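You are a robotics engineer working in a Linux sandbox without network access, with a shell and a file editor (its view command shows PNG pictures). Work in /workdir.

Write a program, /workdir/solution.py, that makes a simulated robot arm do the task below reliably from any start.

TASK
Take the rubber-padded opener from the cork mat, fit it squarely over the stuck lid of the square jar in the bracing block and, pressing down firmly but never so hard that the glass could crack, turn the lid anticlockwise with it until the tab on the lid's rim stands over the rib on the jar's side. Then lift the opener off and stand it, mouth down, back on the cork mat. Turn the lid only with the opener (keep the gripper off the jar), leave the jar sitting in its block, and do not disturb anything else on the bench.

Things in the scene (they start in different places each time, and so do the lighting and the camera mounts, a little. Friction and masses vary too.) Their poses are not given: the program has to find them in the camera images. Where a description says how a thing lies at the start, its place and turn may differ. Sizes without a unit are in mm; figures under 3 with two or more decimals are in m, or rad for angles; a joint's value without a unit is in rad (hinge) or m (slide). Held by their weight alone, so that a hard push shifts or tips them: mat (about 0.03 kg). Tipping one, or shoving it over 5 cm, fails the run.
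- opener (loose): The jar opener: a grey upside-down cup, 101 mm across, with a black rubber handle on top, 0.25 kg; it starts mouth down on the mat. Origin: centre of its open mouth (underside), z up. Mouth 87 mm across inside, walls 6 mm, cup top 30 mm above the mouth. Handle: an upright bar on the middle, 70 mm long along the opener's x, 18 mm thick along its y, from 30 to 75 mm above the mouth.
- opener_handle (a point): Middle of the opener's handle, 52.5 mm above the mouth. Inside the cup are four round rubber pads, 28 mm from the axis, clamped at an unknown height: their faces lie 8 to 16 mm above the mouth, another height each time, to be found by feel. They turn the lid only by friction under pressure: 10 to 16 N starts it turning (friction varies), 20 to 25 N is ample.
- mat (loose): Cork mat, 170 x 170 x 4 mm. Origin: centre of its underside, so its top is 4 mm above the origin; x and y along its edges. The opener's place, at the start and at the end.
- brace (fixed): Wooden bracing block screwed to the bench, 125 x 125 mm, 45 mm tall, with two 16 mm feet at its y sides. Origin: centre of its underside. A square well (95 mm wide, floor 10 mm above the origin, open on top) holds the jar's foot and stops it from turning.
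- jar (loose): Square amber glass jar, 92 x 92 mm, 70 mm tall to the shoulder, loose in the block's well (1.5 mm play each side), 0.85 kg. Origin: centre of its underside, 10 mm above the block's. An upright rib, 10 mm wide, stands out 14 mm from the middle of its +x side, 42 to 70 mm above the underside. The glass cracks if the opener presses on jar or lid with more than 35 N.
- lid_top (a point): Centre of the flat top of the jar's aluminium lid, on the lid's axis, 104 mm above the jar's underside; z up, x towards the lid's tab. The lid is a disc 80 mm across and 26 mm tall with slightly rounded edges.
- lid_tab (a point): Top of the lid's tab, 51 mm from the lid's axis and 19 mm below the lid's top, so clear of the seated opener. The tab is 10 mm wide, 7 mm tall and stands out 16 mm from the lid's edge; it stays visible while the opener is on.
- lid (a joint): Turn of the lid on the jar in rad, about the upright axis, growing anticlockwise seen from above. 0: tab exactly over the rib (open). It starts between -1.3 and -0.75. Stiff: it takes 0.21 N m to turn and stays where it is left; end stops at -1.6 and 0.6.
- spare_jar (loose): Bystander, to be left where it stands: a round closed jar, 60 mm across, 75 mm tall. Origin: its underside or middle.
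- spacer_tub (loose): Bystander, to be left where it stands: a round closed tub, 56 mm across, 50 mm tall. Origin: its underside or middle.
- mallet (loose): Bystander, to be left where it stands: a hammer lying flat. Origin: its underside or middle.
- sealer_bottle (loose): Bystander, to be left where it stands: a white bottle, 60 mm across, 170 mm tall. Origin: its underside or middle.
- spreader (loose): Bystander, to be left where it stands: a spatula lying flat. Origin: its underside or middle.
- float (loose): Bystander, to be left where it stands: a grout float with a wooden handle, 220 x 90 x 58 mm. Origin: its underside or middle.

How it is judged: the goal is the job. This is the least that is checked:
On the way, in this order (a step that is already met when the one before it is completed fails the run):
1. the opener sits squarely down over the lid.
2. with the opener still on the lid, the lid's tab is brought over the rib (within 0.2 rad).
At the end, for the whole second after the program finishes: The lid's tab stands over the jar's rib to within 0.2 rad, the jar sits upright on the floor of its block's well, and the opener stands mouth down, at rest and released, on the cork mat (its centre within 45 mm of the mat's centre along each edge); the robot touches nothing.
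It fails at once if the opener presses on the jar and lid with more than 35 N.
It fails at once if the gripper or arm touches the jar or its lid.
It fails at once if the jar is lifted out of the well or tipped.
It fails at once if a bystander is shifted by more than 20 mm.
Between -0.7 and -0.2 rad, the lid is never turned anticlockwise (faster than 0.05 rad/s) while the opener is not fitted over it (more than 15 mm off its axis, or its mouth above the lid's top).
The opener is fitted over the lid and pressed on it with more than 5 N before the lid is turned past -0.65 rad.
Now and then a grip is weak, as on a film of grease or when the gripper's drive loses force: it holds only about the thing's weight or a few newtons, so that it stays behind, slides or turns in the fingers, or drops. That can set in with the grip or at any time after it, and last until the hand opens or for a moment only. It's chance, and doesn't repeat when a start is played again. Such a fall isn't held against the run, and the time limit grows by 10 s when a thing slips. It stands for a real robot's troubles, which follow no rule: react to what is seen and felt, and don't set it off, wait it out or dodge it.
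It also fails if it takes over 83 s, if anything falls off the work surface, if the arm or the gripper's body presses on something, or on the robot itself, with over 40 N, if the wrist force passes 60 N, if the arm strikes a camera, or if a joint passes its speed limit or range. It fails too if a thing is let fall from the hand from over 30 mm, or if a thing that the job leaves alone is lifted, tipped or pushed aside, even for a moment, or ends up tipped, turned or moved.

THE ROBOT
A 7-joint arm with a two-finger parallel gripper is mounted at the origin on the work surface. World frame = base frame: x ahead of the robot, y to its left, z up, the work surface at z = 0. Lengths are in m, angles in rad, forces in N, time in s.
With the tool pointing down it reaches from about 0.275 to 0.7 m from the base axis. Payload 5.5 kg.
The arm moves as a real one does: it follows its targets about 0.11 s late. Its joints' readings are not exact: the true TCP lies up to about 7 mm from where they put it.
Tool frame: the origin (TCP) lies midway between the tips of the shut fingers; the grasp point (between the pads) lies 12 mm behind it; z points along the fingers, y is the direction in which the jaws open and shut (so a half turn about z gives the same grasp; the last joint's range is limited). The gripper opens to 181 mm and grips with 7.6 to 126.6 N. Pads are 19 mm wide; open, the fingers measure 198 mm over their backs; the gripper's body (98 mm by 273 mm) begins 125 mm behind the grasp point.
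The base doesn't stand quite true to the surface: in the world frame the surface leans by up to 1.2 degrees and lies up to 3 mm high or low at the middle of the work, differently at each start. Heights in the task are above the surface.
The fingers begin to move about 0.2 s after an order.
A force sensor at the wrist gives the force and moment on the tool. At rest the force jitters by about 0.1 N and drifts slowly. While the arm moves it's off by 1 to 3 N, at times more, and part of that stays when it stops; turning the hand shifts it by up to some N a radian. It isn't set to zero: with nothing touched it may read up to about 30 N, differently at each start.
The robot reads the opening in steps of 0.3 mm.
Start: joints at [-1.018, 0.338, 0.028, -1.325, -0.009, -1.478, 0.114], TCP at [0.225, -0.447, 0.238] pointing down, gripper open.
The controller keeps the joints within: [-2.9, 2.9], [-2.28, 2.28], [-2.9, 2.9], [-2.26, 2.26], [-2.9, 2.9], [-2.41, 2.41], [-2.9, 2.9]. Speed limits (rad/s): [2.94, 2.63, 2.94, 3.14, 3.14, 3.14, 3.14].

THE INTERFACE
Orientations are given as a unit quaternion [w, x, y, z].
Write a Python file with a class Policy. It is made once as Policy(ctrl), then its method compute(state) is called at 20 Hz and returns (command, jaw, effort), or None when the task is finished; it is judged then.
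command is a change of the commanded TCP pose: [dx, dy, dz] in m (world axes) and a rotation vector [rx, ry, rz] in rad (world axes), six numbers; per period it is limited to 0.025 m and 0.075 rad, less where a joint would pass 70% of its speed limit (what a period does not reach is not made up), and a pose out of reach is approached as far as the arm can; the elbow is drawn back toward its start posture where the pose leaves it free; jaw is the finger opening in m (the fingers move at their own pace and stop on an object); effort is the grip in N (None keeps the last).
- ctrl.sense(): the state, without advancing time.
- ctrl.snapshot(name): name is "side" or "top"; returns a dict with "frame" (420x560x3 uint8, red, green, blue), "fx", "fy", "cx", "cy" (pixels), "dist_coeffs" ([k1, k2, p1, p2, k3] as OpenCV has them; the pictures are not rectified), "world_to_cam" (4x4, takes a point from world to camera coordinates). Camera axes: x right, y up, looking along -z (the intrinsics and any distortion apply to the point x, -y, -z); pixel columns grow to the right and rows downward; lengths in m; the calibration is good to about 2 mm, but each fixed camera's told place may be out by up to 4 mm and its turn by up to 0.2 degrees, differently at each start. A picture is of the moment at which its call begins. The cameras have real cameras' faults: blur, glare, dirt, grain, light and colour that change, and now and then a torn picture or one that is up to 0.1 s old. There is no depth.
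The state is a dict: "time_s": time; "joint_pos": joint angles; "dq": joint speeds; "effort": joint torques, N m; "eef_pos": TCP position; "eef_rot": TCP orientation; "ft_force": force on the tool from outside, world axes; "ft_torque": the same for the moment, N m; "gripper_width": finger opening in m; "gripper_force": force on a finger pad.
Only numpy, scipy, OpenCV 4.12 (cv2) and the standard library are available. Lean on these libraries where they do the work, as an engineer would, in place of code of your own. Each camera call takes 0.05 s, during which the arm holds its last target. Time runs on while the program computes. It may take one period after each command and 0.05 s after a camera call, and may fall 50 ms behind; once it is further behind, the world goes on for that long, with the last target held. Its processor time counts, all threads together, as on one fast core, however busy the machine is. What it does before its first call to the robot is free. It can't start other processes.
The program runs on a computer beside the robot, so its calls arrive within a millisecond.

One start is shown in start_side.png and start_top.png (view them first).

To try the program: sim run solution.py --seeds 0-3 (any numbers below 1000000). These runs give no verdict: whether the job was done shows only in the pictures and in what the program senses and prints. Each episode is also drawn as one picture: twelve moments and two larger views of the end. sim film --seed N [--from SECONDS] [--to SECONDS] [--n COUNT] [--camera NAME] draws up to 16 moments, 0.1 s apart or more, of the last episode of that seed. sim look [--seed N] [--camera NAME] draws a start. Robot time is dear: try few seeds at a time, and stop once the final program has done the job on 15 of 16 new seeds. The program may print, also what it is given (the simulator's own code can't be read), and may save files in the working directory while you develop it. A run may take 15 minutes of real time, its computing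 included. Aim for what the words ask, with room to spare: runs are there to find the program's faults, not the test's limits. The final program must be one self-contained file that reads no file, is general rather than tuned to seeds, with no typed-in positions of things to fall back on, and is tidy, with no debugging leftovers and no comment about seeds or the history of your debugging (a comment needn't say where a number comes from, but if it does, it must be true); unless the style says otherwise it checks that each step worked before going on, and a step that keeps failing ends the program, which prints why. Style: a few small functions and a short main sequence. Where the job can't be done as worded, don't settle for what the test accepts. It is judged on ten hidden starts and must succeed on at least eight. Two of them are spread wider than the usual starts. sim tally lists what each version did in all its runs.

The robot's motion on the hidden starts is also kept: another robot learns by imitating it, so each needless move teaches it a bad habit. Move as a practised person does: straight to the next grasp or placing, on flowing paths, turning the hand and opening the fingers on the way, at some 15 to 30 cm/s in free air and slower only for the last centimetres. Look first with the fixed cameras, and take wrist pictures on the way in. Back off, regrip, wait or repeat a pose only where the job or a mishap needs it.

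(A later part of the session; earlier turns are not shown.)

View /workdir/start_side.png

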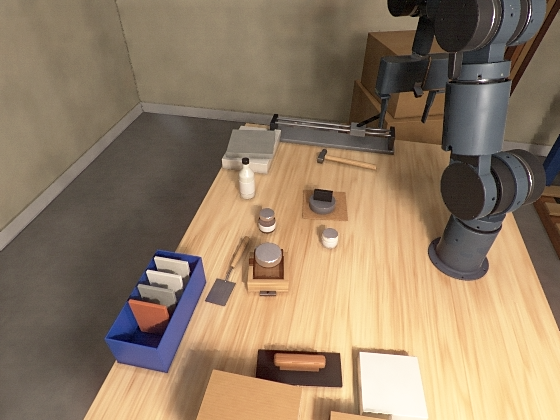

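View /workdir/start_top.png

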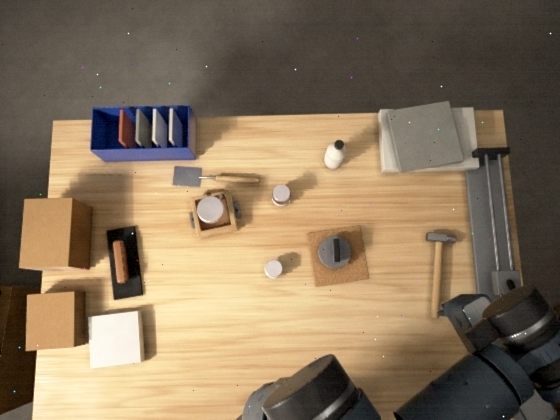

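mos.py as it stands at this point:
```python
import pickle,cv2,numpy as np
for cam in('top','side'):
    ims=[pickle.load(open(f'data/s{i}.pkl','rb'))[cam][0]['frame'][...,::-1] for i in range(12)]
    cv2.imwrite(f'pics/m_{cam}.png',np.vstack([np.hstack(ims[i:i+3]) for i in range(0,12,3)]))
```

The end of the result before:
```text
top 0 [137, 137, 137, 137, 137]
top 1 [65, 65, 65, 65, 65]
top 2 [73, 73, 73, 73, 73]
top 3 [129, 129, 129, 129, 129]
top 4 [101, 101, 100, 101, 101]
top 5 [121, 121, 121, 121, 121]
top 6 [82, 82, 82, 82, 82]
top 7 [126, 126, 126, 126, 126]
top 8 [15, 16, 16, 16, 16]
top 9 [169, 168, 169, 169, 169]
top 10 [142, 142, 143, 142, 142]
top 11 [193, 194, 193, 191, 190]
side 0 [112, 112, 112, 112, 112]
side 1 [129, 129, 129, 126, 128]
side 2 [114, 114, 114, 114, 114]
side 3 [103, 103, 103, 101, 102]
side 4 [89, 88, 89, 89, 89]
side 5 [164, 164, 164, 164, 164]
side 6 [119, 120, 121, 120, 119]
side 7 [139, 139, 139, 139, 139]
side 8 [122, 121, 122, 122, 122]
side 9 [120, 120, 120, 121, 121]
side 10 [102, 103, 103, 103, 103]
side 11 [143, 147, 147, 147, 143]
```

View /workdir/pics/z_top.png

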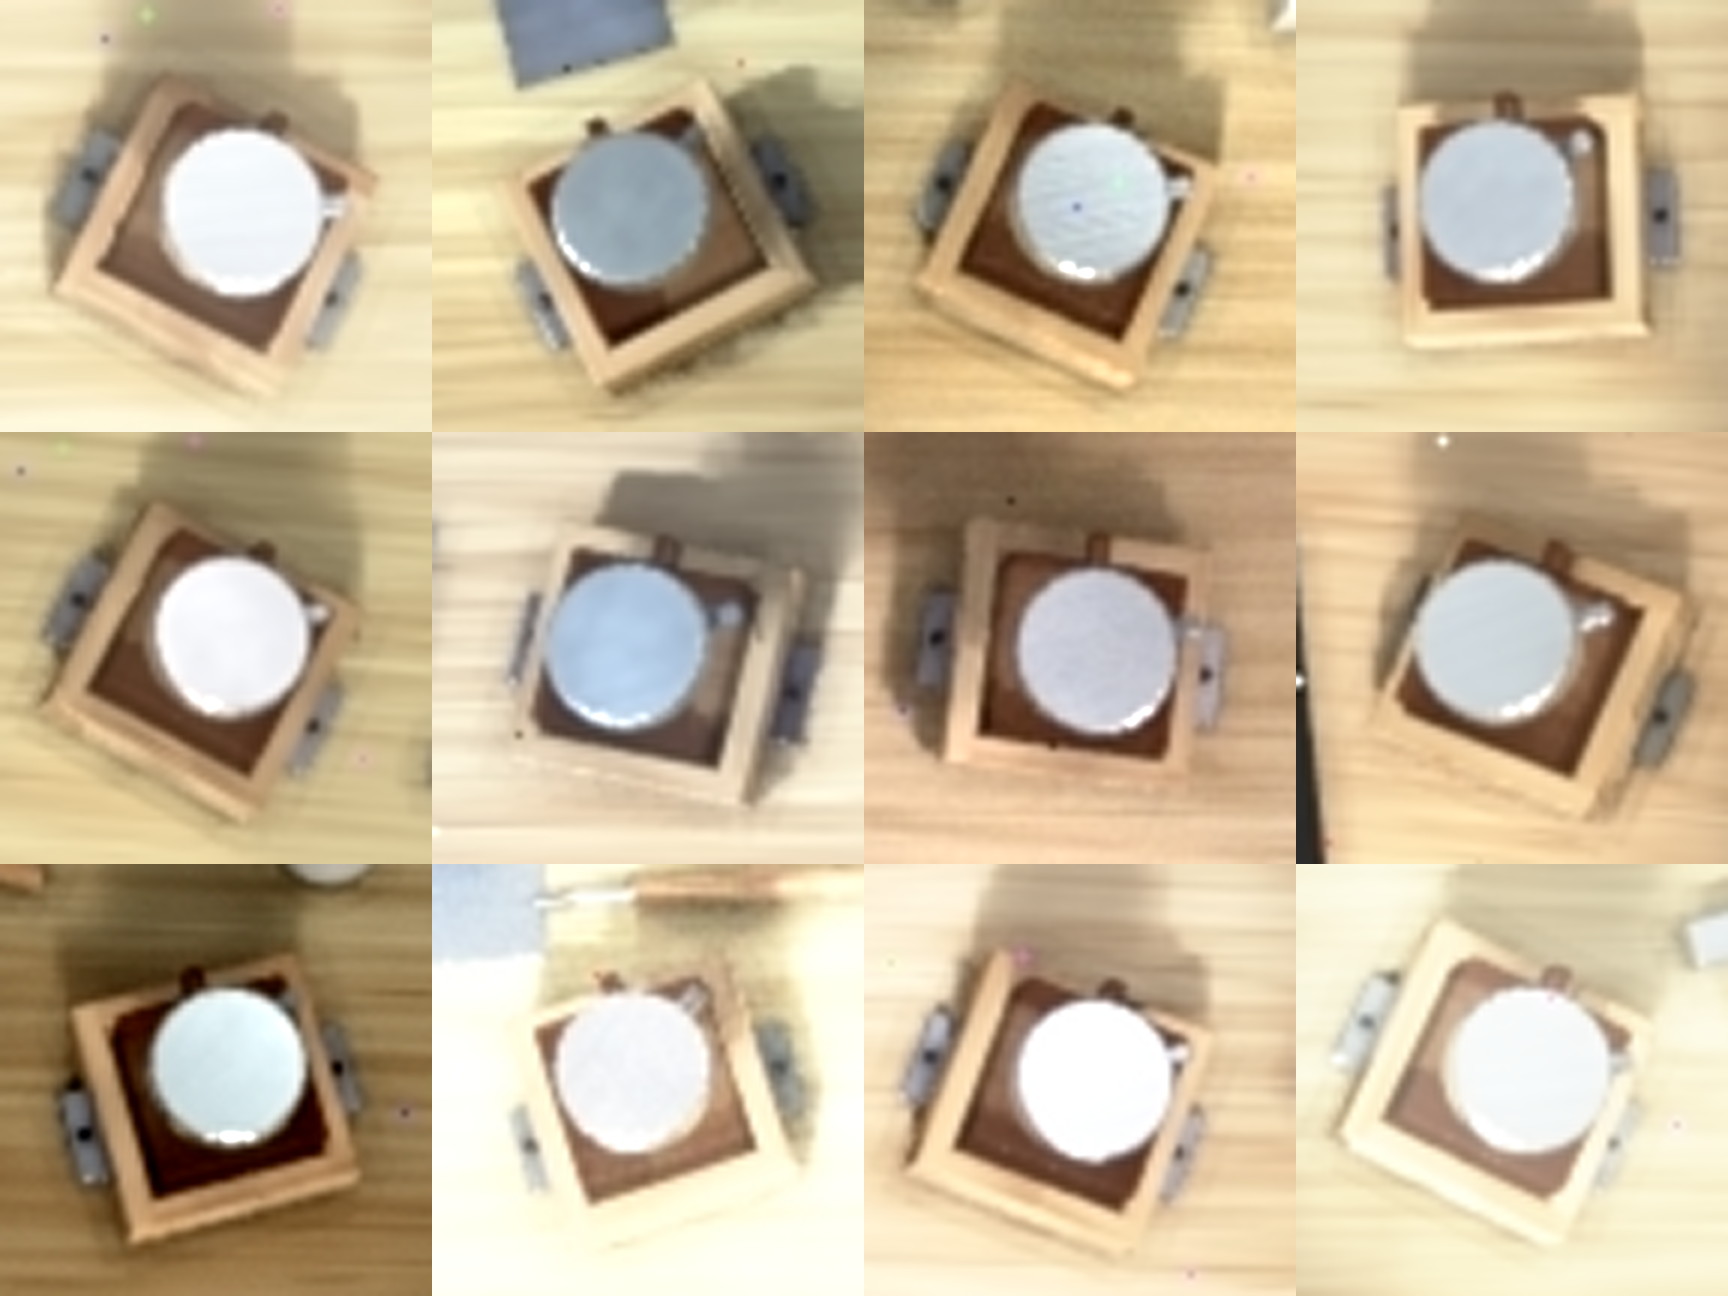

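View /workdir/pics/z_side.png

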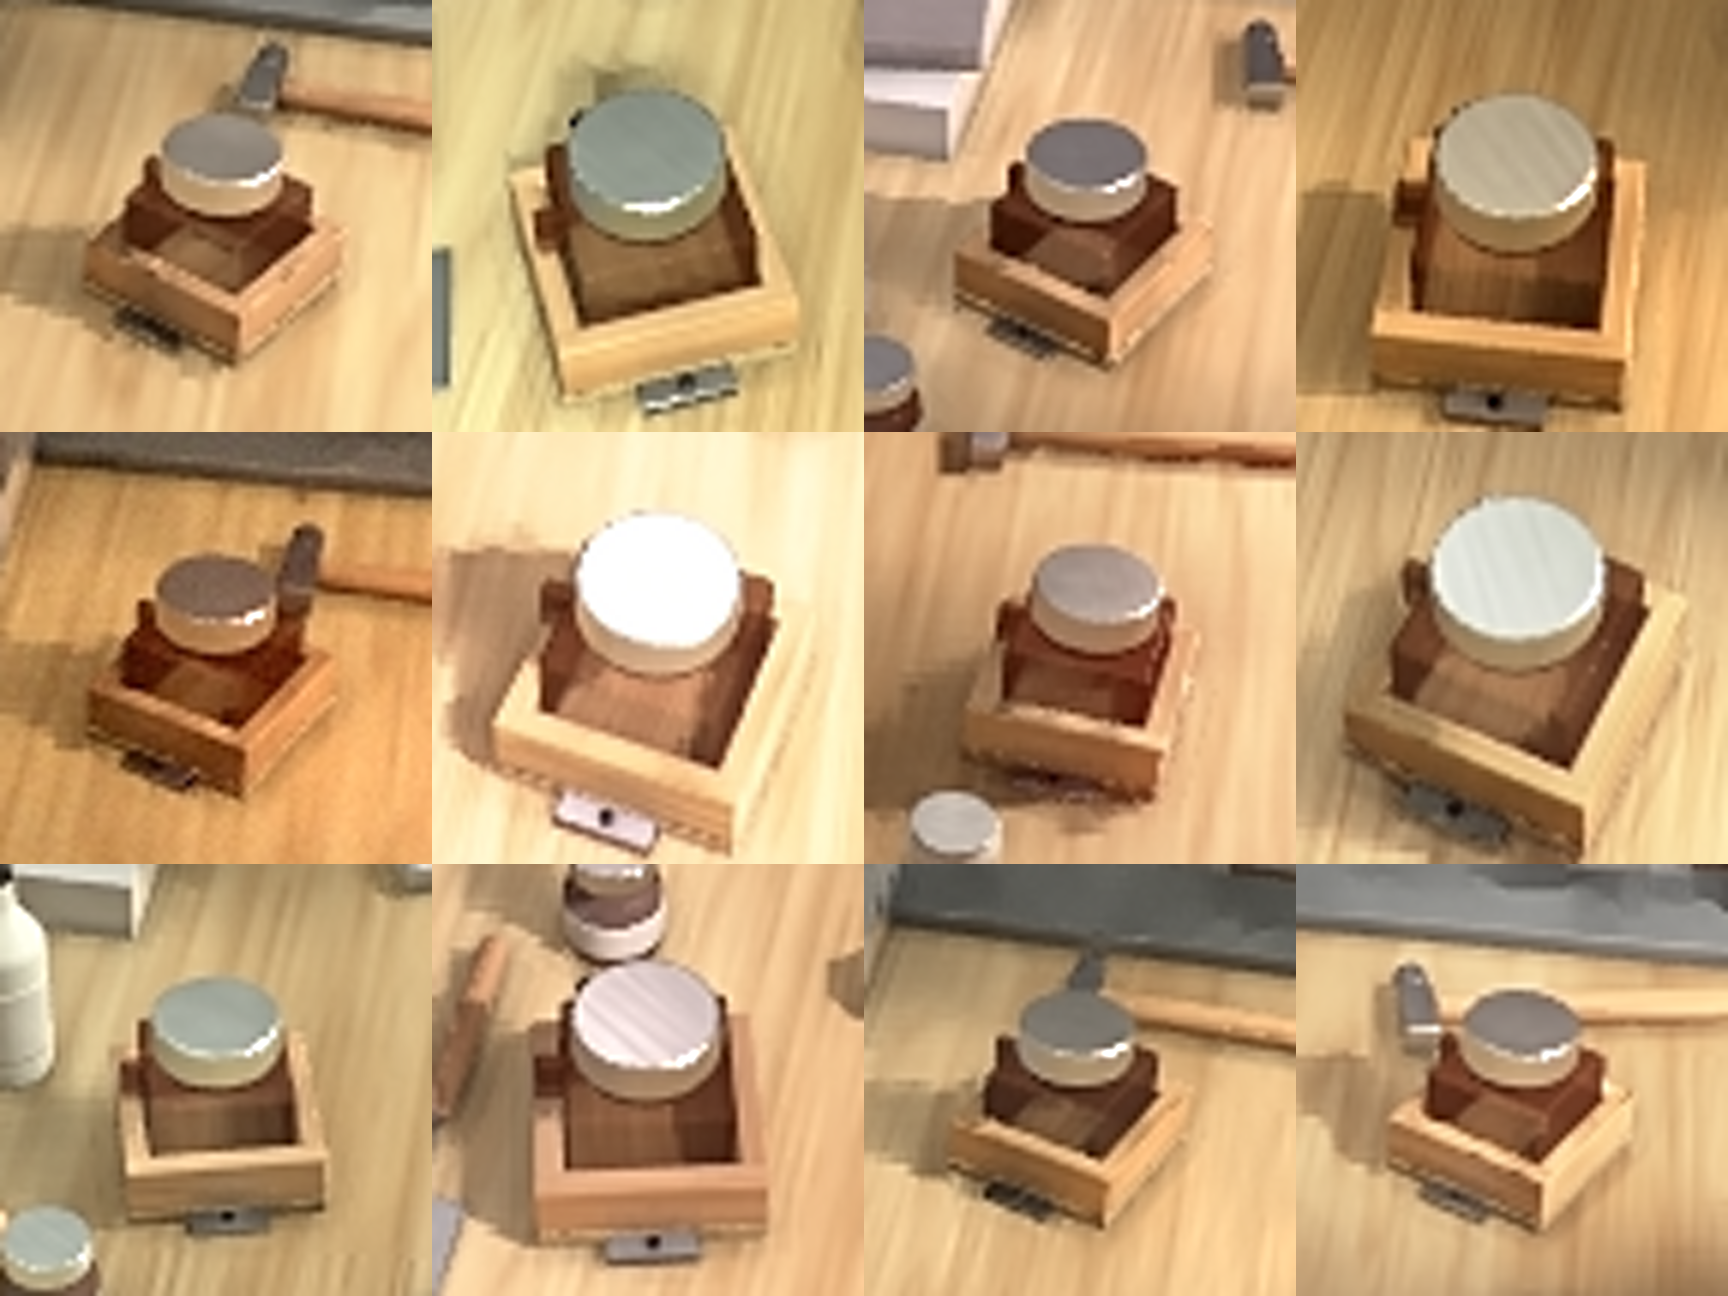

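```bash
cd /workdir; cat > vis.py <<'E'
import cv2
import numpy as np
from scipy.optimize import least_squares
from scipy.spatial.transform import Rotation

cv2.setNumThreads(1)

MAT_TOP = 0.004
CUP_RADIUS, CUP_TOP, HANDLE_TOP, HANDLE_WIDTH = 0.0505, 0.030, 0.075, 0.018
LID_RADIUS, LID_TOP = 0.040, 0.114
BENCH = np.array([[0.20, -0.50], [0.80, 0.50]])     # corners of the searched area
CELL = 0.0025                                       # cell size of the search grid
FINE = 4                                            # models are drawn this much finer than a pixel


# ---------------------------------------------------------------- shapes
# A model is a list of upright prisms (layer, outline, bottom, top); higher layers hide lower ones.

def turn2(angle):
    return np.array([[np.cos(angle), -np.sin(angle)], [np.sin(angle), np.cos(angle)]])


def wrap(angle, period=2 * np.pi):
    return (angle + period / 2) % period - period / 2


def box(length, width, x=0.0, y=0.0):
    return np.array([[1, -1], [1, 1], [-1, 1], [-1, -1]]) * [length / 2, width / 2] + [x, y]


def disc(radius):
    angles = np.linspace(0, 2 * np.pi, 32, endpoint=False)
    return radius * np.c_[np.cos(angles), np.sin(angles)]


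def placed(model, x, y, z, yaw):
    return [(layer, outline @ turn2(yaw).T + [x, y], bottom + z, top + z)
            for layer, outline, bottom, top in model]


MAT = [(0, box(0.170, 0.170), MAT_TOP, MAT_TOP)]
JAR = [(1, box(0.045, 0.016, y=0.0705), 0.004, 0.004),
       (1, box(0.045, 0.016, y=-0.0705), 0.004, 0.004),
       (2, box(0.125, 0.125), 0.0, 0.045),
       (3, box(0.092, 0.092), 0.045, 0.080),
       (3, box(0.014, 0.010, x=0.053), 0.052, 0.080),
       (4, disc(LID_RADIUS), 0.088, LID_TOP)]
TAB = [(4, box(0.016, 0.010, x=0.048), 0.088, 0.095)]
OPENER = [(5, disc(CUP_RADIUS), 0.0, CUP_TOP),
          (6, box(0.070, HANDLE_WIDTH), CUP_TOP, HANDLE_TOP)]


# ---------------------------------------------------------------- seeing

def band_pass(image):
    return image - cv2.GaussianBlur(image, (11, 11), 2.5)


class View:
    """The median of a few pictures from one camera, with its geometry."""

    def __init__(self, shots):
        shot = shots[0]
        self.image = np.median([s["frame"] for s in shots], axis=0).astype(np.float32)
        to_cam = np.diag([1.0, -1.0, -1.0]) @ np.asarray(shot["world_to_cam"])[:3]
        self.rvec, self.tvec = cv2.Rodrigues(to_cam[:, :3])[0], to_cam[:, 3].copy()
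        self.eye = -to_cam[:, :3].T @ self.tvec
        self.matrix = np.array([[shot["fx"], 0, shot["cx"]], [0, shot["fy"], shot["cy"]], [0, 0, 1]])
        self.distortion = np.asarray(shot["dist_coeffs"], float)

    def project(self, xy, z):
        points = np.c_[xy, np.broadcast_to(z, len(xy))]
        return cv2.projectPoints(points, self.rvec, self.tvec, self.matrix, self.distortion)[0][:, 0]

    def plan(self, z):
        """The picture as it falls on the level plane at height z; rows are x, columns y."""
        rows, cols = np.round((BENCH[1] - BENCH[0]) / CELL).astype(int)
        rot = cv2.Rodrigues(self.rvec)[0]
        grid_to_cam = np.c_[rot[:, 1] * CELL, rot[:, 0] * CELL, rot @ [*BENCH[0], z] + self.tvec]
        maps = cv2.initUndistortRectifyMap(self.matrix, self.distortion, np.linalg.inv(grid_to_cam),
                                           np.eye(3), (cols, rows), cv2.CV_32FC1)
        return cv2.remap(self.image, *maps, cv2.INTER_LINEAR, borderMode=cv2.BORDER_REPLICATE)


class Patch:
    """The part of a view around a model, for comparing drawn models with the picture."""

    def __init__(self, view, model, margin=6):
        pixels = np.vstack([view.project(outline, z) for _, outline, *ends in model for z in ends])
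        size = np.array(view.image.shape[1::-1])
        self.view = view
        self.corner = np.clip(pixels.min(0) - margin, 0, size - 16).astype(int)
        end = np.clip(pixels.max(0) + margin, self.corner + 16, size).astype(int)
        self.image = view.image[self.corner[1]:end[1], self.corner[0]:end[0]]
        self.detail = band_pass(np.sqrt(self.image + 2)).reshape(-1, 3)
        self.detail /= np.linalg.norm(self.detail) + 1e-6
        index = np.arange(len(self.detail)).reshape(self.image.shape[:2])
        self.pixel_of = index.repeat(FINE, 0).repeat(FINE, 1)

    def draw(self, model):
        """How much of each pixel each face covers, and the prism each face belongs to."""
        canvas, owners, eye = np.zeros(self.pixel_of.shape, np.uint8), [], self.view.eye[:2]
        order = sorted(range(len(model)), key=lambda i: (model[i][0], -np.linalg.norm(model[i][1].mean(0) - eye)))
        for i in order:
            _, outline, bottom, top = model[i]
            n = len(outline)
            pixels = self.view.project(np.vstack([outline, outline]), np.repeat([bottom, top], n))
            pixels = np.round(((pixels - self.corner + 0.5) * FINE - 0.5) * 16).astype(np.int32)
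            if top == bottom:
                faces = []
            elif n > 4:
                faces = [cv2.convexHull(pixels)]
            else:
                edges, sights = np.roll(outline, -1, 0) - outline, eye - outline
                facing = edges[:, 1] * sights[:, 0] > edges[:, 0] * sights[:, 1]
                faces = [pixels[[k, (k + 1) % 4, (k + 1) % 4 + 4, k + 4]] for k in np.flatnonzero(facing)]
            for face in faces + [pixels[n:]]:
                owners.append(i)
                cv2.fillConvexPoly(canvas, face, len(owners), shift=4)
        count = len(owners) + 1
        cover = np.bincount((self.pixel_of * count + canvas).ravel(), minlength=len(self.detail) * count)
        cover = cover.reshape(*self.image.shape[:2], count)[..., 1:].astype(np.float32) / FINE ** 2
        return np.atleast_3d(cv2.GaussianBlur(cover, (5, 5), 0.7)), np.array(owners)

    def residual(self, model):
        """What the model leaves unexplained when every face gets its best colour."""
        faces = band_pass(self.draw(model)[0]).reshape(len(self.detail), -1)
        colours = np.linalg.solve(faces.T @ faces + 0.1 * np.eye(faces.shape[1], dtype=np.float32), faces.T @ self.detail)
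        return (faces @ colours - self.detail).ravel()

    def misfit(self, model):
        return float(np.sum(self.residual(model) ** 2))


def ring_score(view, radius, z):
    """For each grid cell, how well the picture's edges follow a level circle around it (0 to 1)."""
    plan = cv2.GaussianBlur(np.sqrt(view.plan(z) + 2), (0, 0), 0.8)
    gradient = cv2.Sobel(plan, -1, 1, 0) + 1j * cv2.Sobel(plan, -1, 0, 1)
    energy = (np.abs(gradient) ** 2).sum(2)
    edges = (gradient ** 2).sum(2) / (energy + 4 * np.median(energy) + 1e-3)
    span = np.arange(-int(radius / CELL) - 4, int(radius / CELL) + 5)
    spoke = span + 1j * span[:, None]
    ring = np.exp(-0.5 * (np.abs(spoke) - radius / CELL) ** 2)
    kernel = ring / ring.sum() * np.exp(2j * np.angle(spoke))
    return sum(cv2.filter2D(np.ascontiguousarray(part(edges)), -1, part(kernel).copy()) for part in (np.real, np.imag)).clip(0)


def find_ring(views, radius, z):
    """Where each view sees the circle on which the views agree best, and how good it is."""
    slack = 7
    scores = [ring_score(view, radius, z) for view in views]
    joint = scores[0] * cv2.dilate(scores[1], np.ones((2 * slack + 1,) * 2))
    cell = np.array(np.unravel_index(joint.argmax(), joint.shape))
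    low = np.maximum(cell - slack, 0)
    near = scores[1][low[0]:cell[0] + slack + 1, low[1]:cell[1] + slack + 1]
    other = low + np.unravel_index(near.argmax(), near.shape)
    j2=joint.copy(); cv2.circle(j2,(int(cell[1]),int(cell[0])),20,0,-1)
    return [BENCH[0] + c * CELL for c in (cell, other)], (np.sqrt(joint.max()),np.sqrt(j2.max()))


def refine(patch, model, pose, scenery=()):
    """The pose (x, y, z, yaw) near the given one, at the same height, that fits the picture best."""
    steps = np.array([[0.001, 0, 0, 0], [0, 0.001, 0, 0], [0, 0, 0, 0.025]])

    def residual(p):
        return patch.residual(placed(model, *(pose + (p - 2) @ steps)) + list(scenery)).astype(float)

    def jacobian(p):
        return np.column_stack([residual(p + e / 2) - residual(p - e / 2) for e in np.eye(3)])

    fit = least_squares(residual, np.full(3, 2.0), jacobian, xtol=0.02, ftol=1e-4, max_nfev=10)
    return pose + (fit.x - 2) @ steps, 2 * fit.cost


def best_yaw(patches, model, poses, yaws):
    return min(yaws, key=lambda yaw: sum(np.log(patch.misfit(placed(model, *pose[:3], yaw)))
                                         for patch, pose in zip(patches, poses)))


def triangulate(views, points):
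    """The point nearest to the rays from each camera through its point."""
    rays = [(p - v.eye) / np.linalg.norm(p - v.eye) for v, p in zip(views, points)]
    across = [np.eye(3) - np.outer(ray, ray) for ray in rays]
    return np.linalg.solve(sum(across), sum(a @ v.eye for a, v in zip(across, views)))
E
cat > t1.py <<'E'
from vis import *
import pickle,time,sys
np.set_printoptions(precision=4,suppress=True,linewidth=200)
def overlay(view,model,S=5,R=40):
    c=view.project(model[-1][1].mean(0)[None],0.05)[0].astype(int)-R
    f=view.image[c[1]:c[1]+2*R,c[0]:c[0]+2*R,::-1]; f=f/np.percentile(f,99.5)*255
    f=cv2.resize(f,None,fx=S,fy=S,interpolation=cv2.INTER_CUBIC).clip(0,255).astype('u1')
    for _,o,b,t in model:
        cv2.polylines(f,[np.round(((view.project(o,t)-c+.5)*S-.5)*16).astype('i4')],True,(0,255,0),1,cv2.LINE_AA,4)
    return f
if __name__=='__main__':
  rows=[]
  for i in range(16):
    d=pickle.load(open(f'data/s{i}.pkl','rb')); t=time.process_time()
    views=[View(d[c][:3]) for c in('top','side')]; t0=time.process_time()-t
    row=[]
    for model,r,z,z0,per in((JAR,LID_RADIUS,LID_TOP,0,np.pi/2),(OPENER,CUP_RADIUS,CUP_TOP,MAT_TOP,np.pi)):
        t=time.process_time()
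        xy,sc=find_ring(views,r,z+z0); t1=time.process_time()-t
        poses=[np.array([*p,z0,0]) for p in xy]
        pat=[Patch(v,placed(model,*p)+placed(model,*p[:3],.78)) for v,p in zip(views,poses)]
        y=best_yaw(pat,model,poses,np.arange(10)*per/10-per/2)
        if model is JAR: y=best_yaw(pat,model,poses,y+np.arange(4)*per)
        res=[refine(a,model,np.r_[p[:3],y]) for a,p in zip(pat,poses)]
        P=triangulate(views,[p[:3]+[0,0,z] for p,_ in res])
        print(i,np.array(sc),res[0][0],res[1][0]-res[0][0],np.array([res[0][1],res[1][1]]),P-[0,0,z],np.array([t0,t1,time.process_time()-t]))
        row+=[overlay(v,placed(model,*p),3) for v,(p,_) in zip(views,res)]
    rows.append(np.hstack(row))
  cv2.imwrite('pics/o.png',np.vstack([np.hstack(rows[i:i+2]) for i in range(0,16,2)]))
E
OMP_NUM_THREADS=1 python3 t1.py
```

View /workdir/pics/o.png

```text
0 [0.6773 0.2845] [ 0.5281 -0.2668  0.     -0.4831] [-0.0054  0.003   0.      0.0197] [0.3164 0.6494] [ 0.5256 -0.2669 -0.0018] [0.0323 0.0289 0.1153]
0 [0.4485 0.3631] [ 0.589   0.23    0.004  -0.5166] [-0.005  -0.0027  0.     -0.0831] [0.6662 0.5092] [0.5859 0.2293 0.0072] [0.0323 0.0296 0.0615]
1 [0.6569 0.3182] [0.6125 0.2414 0.     0.4445] [ 0.002  -0.0037  0.     -0.0244] [0.35   0.5613] [0.6128 0.2408 0.0036] [0.0262 0.0285 0.1201]
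1 [0.5254 0.4367] [ 0.5401 -0.2861  0.004   0.4706] [ 0.0038 -0.0054  0.     -0.0071] [0.4057 0.473 ] [ 0.5415 -0.2854  0.0083] [0.0262 0.0298 0.065 ]
2 [0.7524 0.3363] [ 0.6244 -0.2118  0.     -0.4137] [ 0.0014  0.0098  0.     -0.0053] [0.3185 0.5156] [ 0.627  -0.2131 -0.0087] [0.028  0.0286 0.1134]
2 [0.5585 0.3571] [ 0.5903  0.3498  0.004  -0.6818] [-0.0003  0.0011  0.     -0.0149] [0.576  0.5432] [0.5904 0.3501 0.0027] [0.028  0.03   0.0642]
3 [0.7508 0.3358] [0.5437 0.2526 0.     0.0831] [ 0.0004  0.0056  0.     -0.0075] [0.265  0.4774] [ 0.5449  0.2537 -0.0055] [0.0303 0.0281 0.1367]
3 [0.5233 0.4376] [ 0.5711 -0.2938  0.004   0.7714] [-0.001   0.0034  0.      0.0581] [0.4661 0.5392] [ 0.5711 -0.2943  0.0012] [0.0303 0.0311 0.0703]
4 [0.6821 0.2739] [ 0.5577 -0.2978  0.     -0.4225] [0.0053 0.0014 0.     0.0259] [0.3104 0.5885] [ 0.5607 -0.2983 -0.0018] [0.0252 0.0281 0.1197]
4 [0.5424 0.4137] [ 0.5252  0.1245  0.004  -0.9831] [ 0.0024  0.0022  0.     -0.0407] [0.5872 0.6864] [0.5266 0.1247 0.0015] [0.0252 0.0299 0.0636]
5 [0.7421 0.3078] [ 0.4934  0.2792  0.     -0.2221] [ 0.0001 -0.0007  0.      0.022 ] [0.2977 0.5838] [0.4934 0.2791 0.0007] [0.0282 0.0283 0.1241]
5 [0.5399 0.4132] [ 0.5322 -0.2487  0.004  -0.5639] [0.0014 0.0089 0.     0.0008] [0.579 0.529] [ 0.534  -0.25   -0.0044] [0.0282 0.0291 0.0519]
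6 [0.77   0.3917] [ 0.4343 -0.1929  0.     -0.1275] [ 0.0008 -0.0013  0.      0.0125] [0.2992 0.551 ] [ 0.4347 -0.1928  0.0011] [0.0247 0.028  0.0985]
6 [0.622  0.4372] [ 0.5326  0.3132  0.004  -0.2241] [ 0.0016 -0.0013  0.     -0.0081] [0.5525 0.4572] [0.5333 0.3129 0.0054] [0.0247 0.03   0.0679]
7 [0.8313 0.2856] [ 0.53    0.3377  0.     -0.2711] [ 0.0022  0.0001  0.     -0.0048] [0.3083 0.5114] [ 0.5311  0.3378 -0.0002] [0.0259 0.0286 0.1119]
7 [0.6042 0.3723] [ 0.4585 -0.2328  0.004   0.0687] [ 0.0028  0.0076  0.     -0.0587] [0.4974 0.5403] [ 0.4605 -0.2338 -0.0033] [0.0259 0.0301 0.06  ]
8 [0.7253 0.2998] [ 0.6419 -0.1198  0.      0.2827] [-0.0013 -0.0031  0.     -0.0149] [0.2189 0.496 ] [ 0.6407 -0.1196  0.0029] [0.0253 0.0286 0.0926]
8 [0.6259 0.4864] [ 0.628   0.2849  0.004  -1.0783] [-0.0016  0.      0.     -0.0031] [0.5257 0.4349] [0.6272 0.2848 0.004 ] [0.0253 0.0312 0.0703]
9 [0.7659 0.3712] [0.6445 0.1604 0.     0.2783] [-0.004   0.0128  0.      0.0082] [0.3017 0.6413] [ 0.645   0.1617 -0.0121] [0.0283 0.0282 0.1055]
9 [0.5866 0.4074] [ 0.5347 -0.2502  0.004  -0.9644] [-0.0027  0.0128  0.     -0.0425] [0.4755 0.5366] [ 0.5344 -0.252  -0.0072] [0.0283 0.0303 0.0598]
10 [0.6051 0.3129] [ 0.5573 -0.3328  0.     -0.3469] [-0.0005  0.0075  0.      0.0068] [0.2848 0.5638] [ 0.5578 -0.3342 -0.0061] [0.0264 0.0284 0.1281]
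10 [0.6168 0.4098] [ 0.6139  0.2509  0.004  -0.4702] [-0.0023  0.0046  0.      0.0047] [0.5829 0.6207] [ 0.6135  0.2519 -0.001 ] [0.0264 0.0306 0.0714]
11 [0.6666 0.2916] [ 0.4286 -0.3363  0.     -0.4668] [ 0.0091  0.0011  0.     -0.0056] [0.2972 0.5474] [ 0.4332 -0.3371 -0.0018] [0.0198 0.0278 0.1194]
11 [0.6164 0.4093] [0.4002 0.2581 0.004  0.1468] [ 0.0103  0.0054  0.     -0.0172] [0.564  0.5529] [ 0.4054  0.259  -0.0031] [0.0198 0.0295 0.066 ]
12 [0.8149 0.3777] [ 0.4921  0.1156  0.     -0.3229] [0.0013 0.0035 0.     0.0251] [0.333  0.6219] [ 0.4931  0.1158 -0.0034] [0.0259 0.0284 0.103 ]
12 [0.5797 0.399 ] [ 0.4383 -0.1337  0.004   0.0482] [ 0.0028 -0.0001  0.     -0.044 ] [0.4748 0.4264] [ 0.4397 -0.1338  0.0039] [0.0259 0.0294 0.0634]
13 [0.7572 0.328 ] [ 0.501   0.321   0.     -0.2535] [-0.0059 -0.002   0.      0.0274] [0.3379 0.5268] [0.4979 0.3205 0.0023] [0.03   0.0283 0.1113]
13 [0.4931 0.3903] [ 0.4584 -0.0757  0.004   0.5206] [-0.0051 -0.0022  0.      0.0517] [0.7189 0.483 ] [ 0.4558 -0.0755  0.0064] [0.03   0.031  0.0647]
14 [0.7688 0.2865] [0.4841 0.1482 0.     0.3605] [ 0.0048  0.0012  0.     -0.031 ] [0.338  0.6165] [ 0.4866  0.1483 -0.0014] [0.025  0.0295 0.1182]
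14 [0.5665 0.4261] [ 0.6568 -0.16    0.004  -0.4571] [ 0.0039 -0.0043  0.     -0.0822] [0.6152 0.5663] [ 0.6579 -0.1595  0.0077] [0.025  0.0303 0.0643]
15 [0.6613 0.3578] [ 0.5306 -0.2978  0.     -0.4575] [-0.0027  0.0085  0.      0.0078] [0.2501 0.5993] [ 0.5301 -0.2991 -0.0068] [0.027  0.0287 0.1175]
15 [0.6944 0.4241] [ 0.5166  0.1804  0.004  -0.2228] [-0.0028  0.0007  0.     -0.0166] [0.5379 0.4726] [0.5153 0.1805 0.0035] [0.027  0.0282 0.0596]
```

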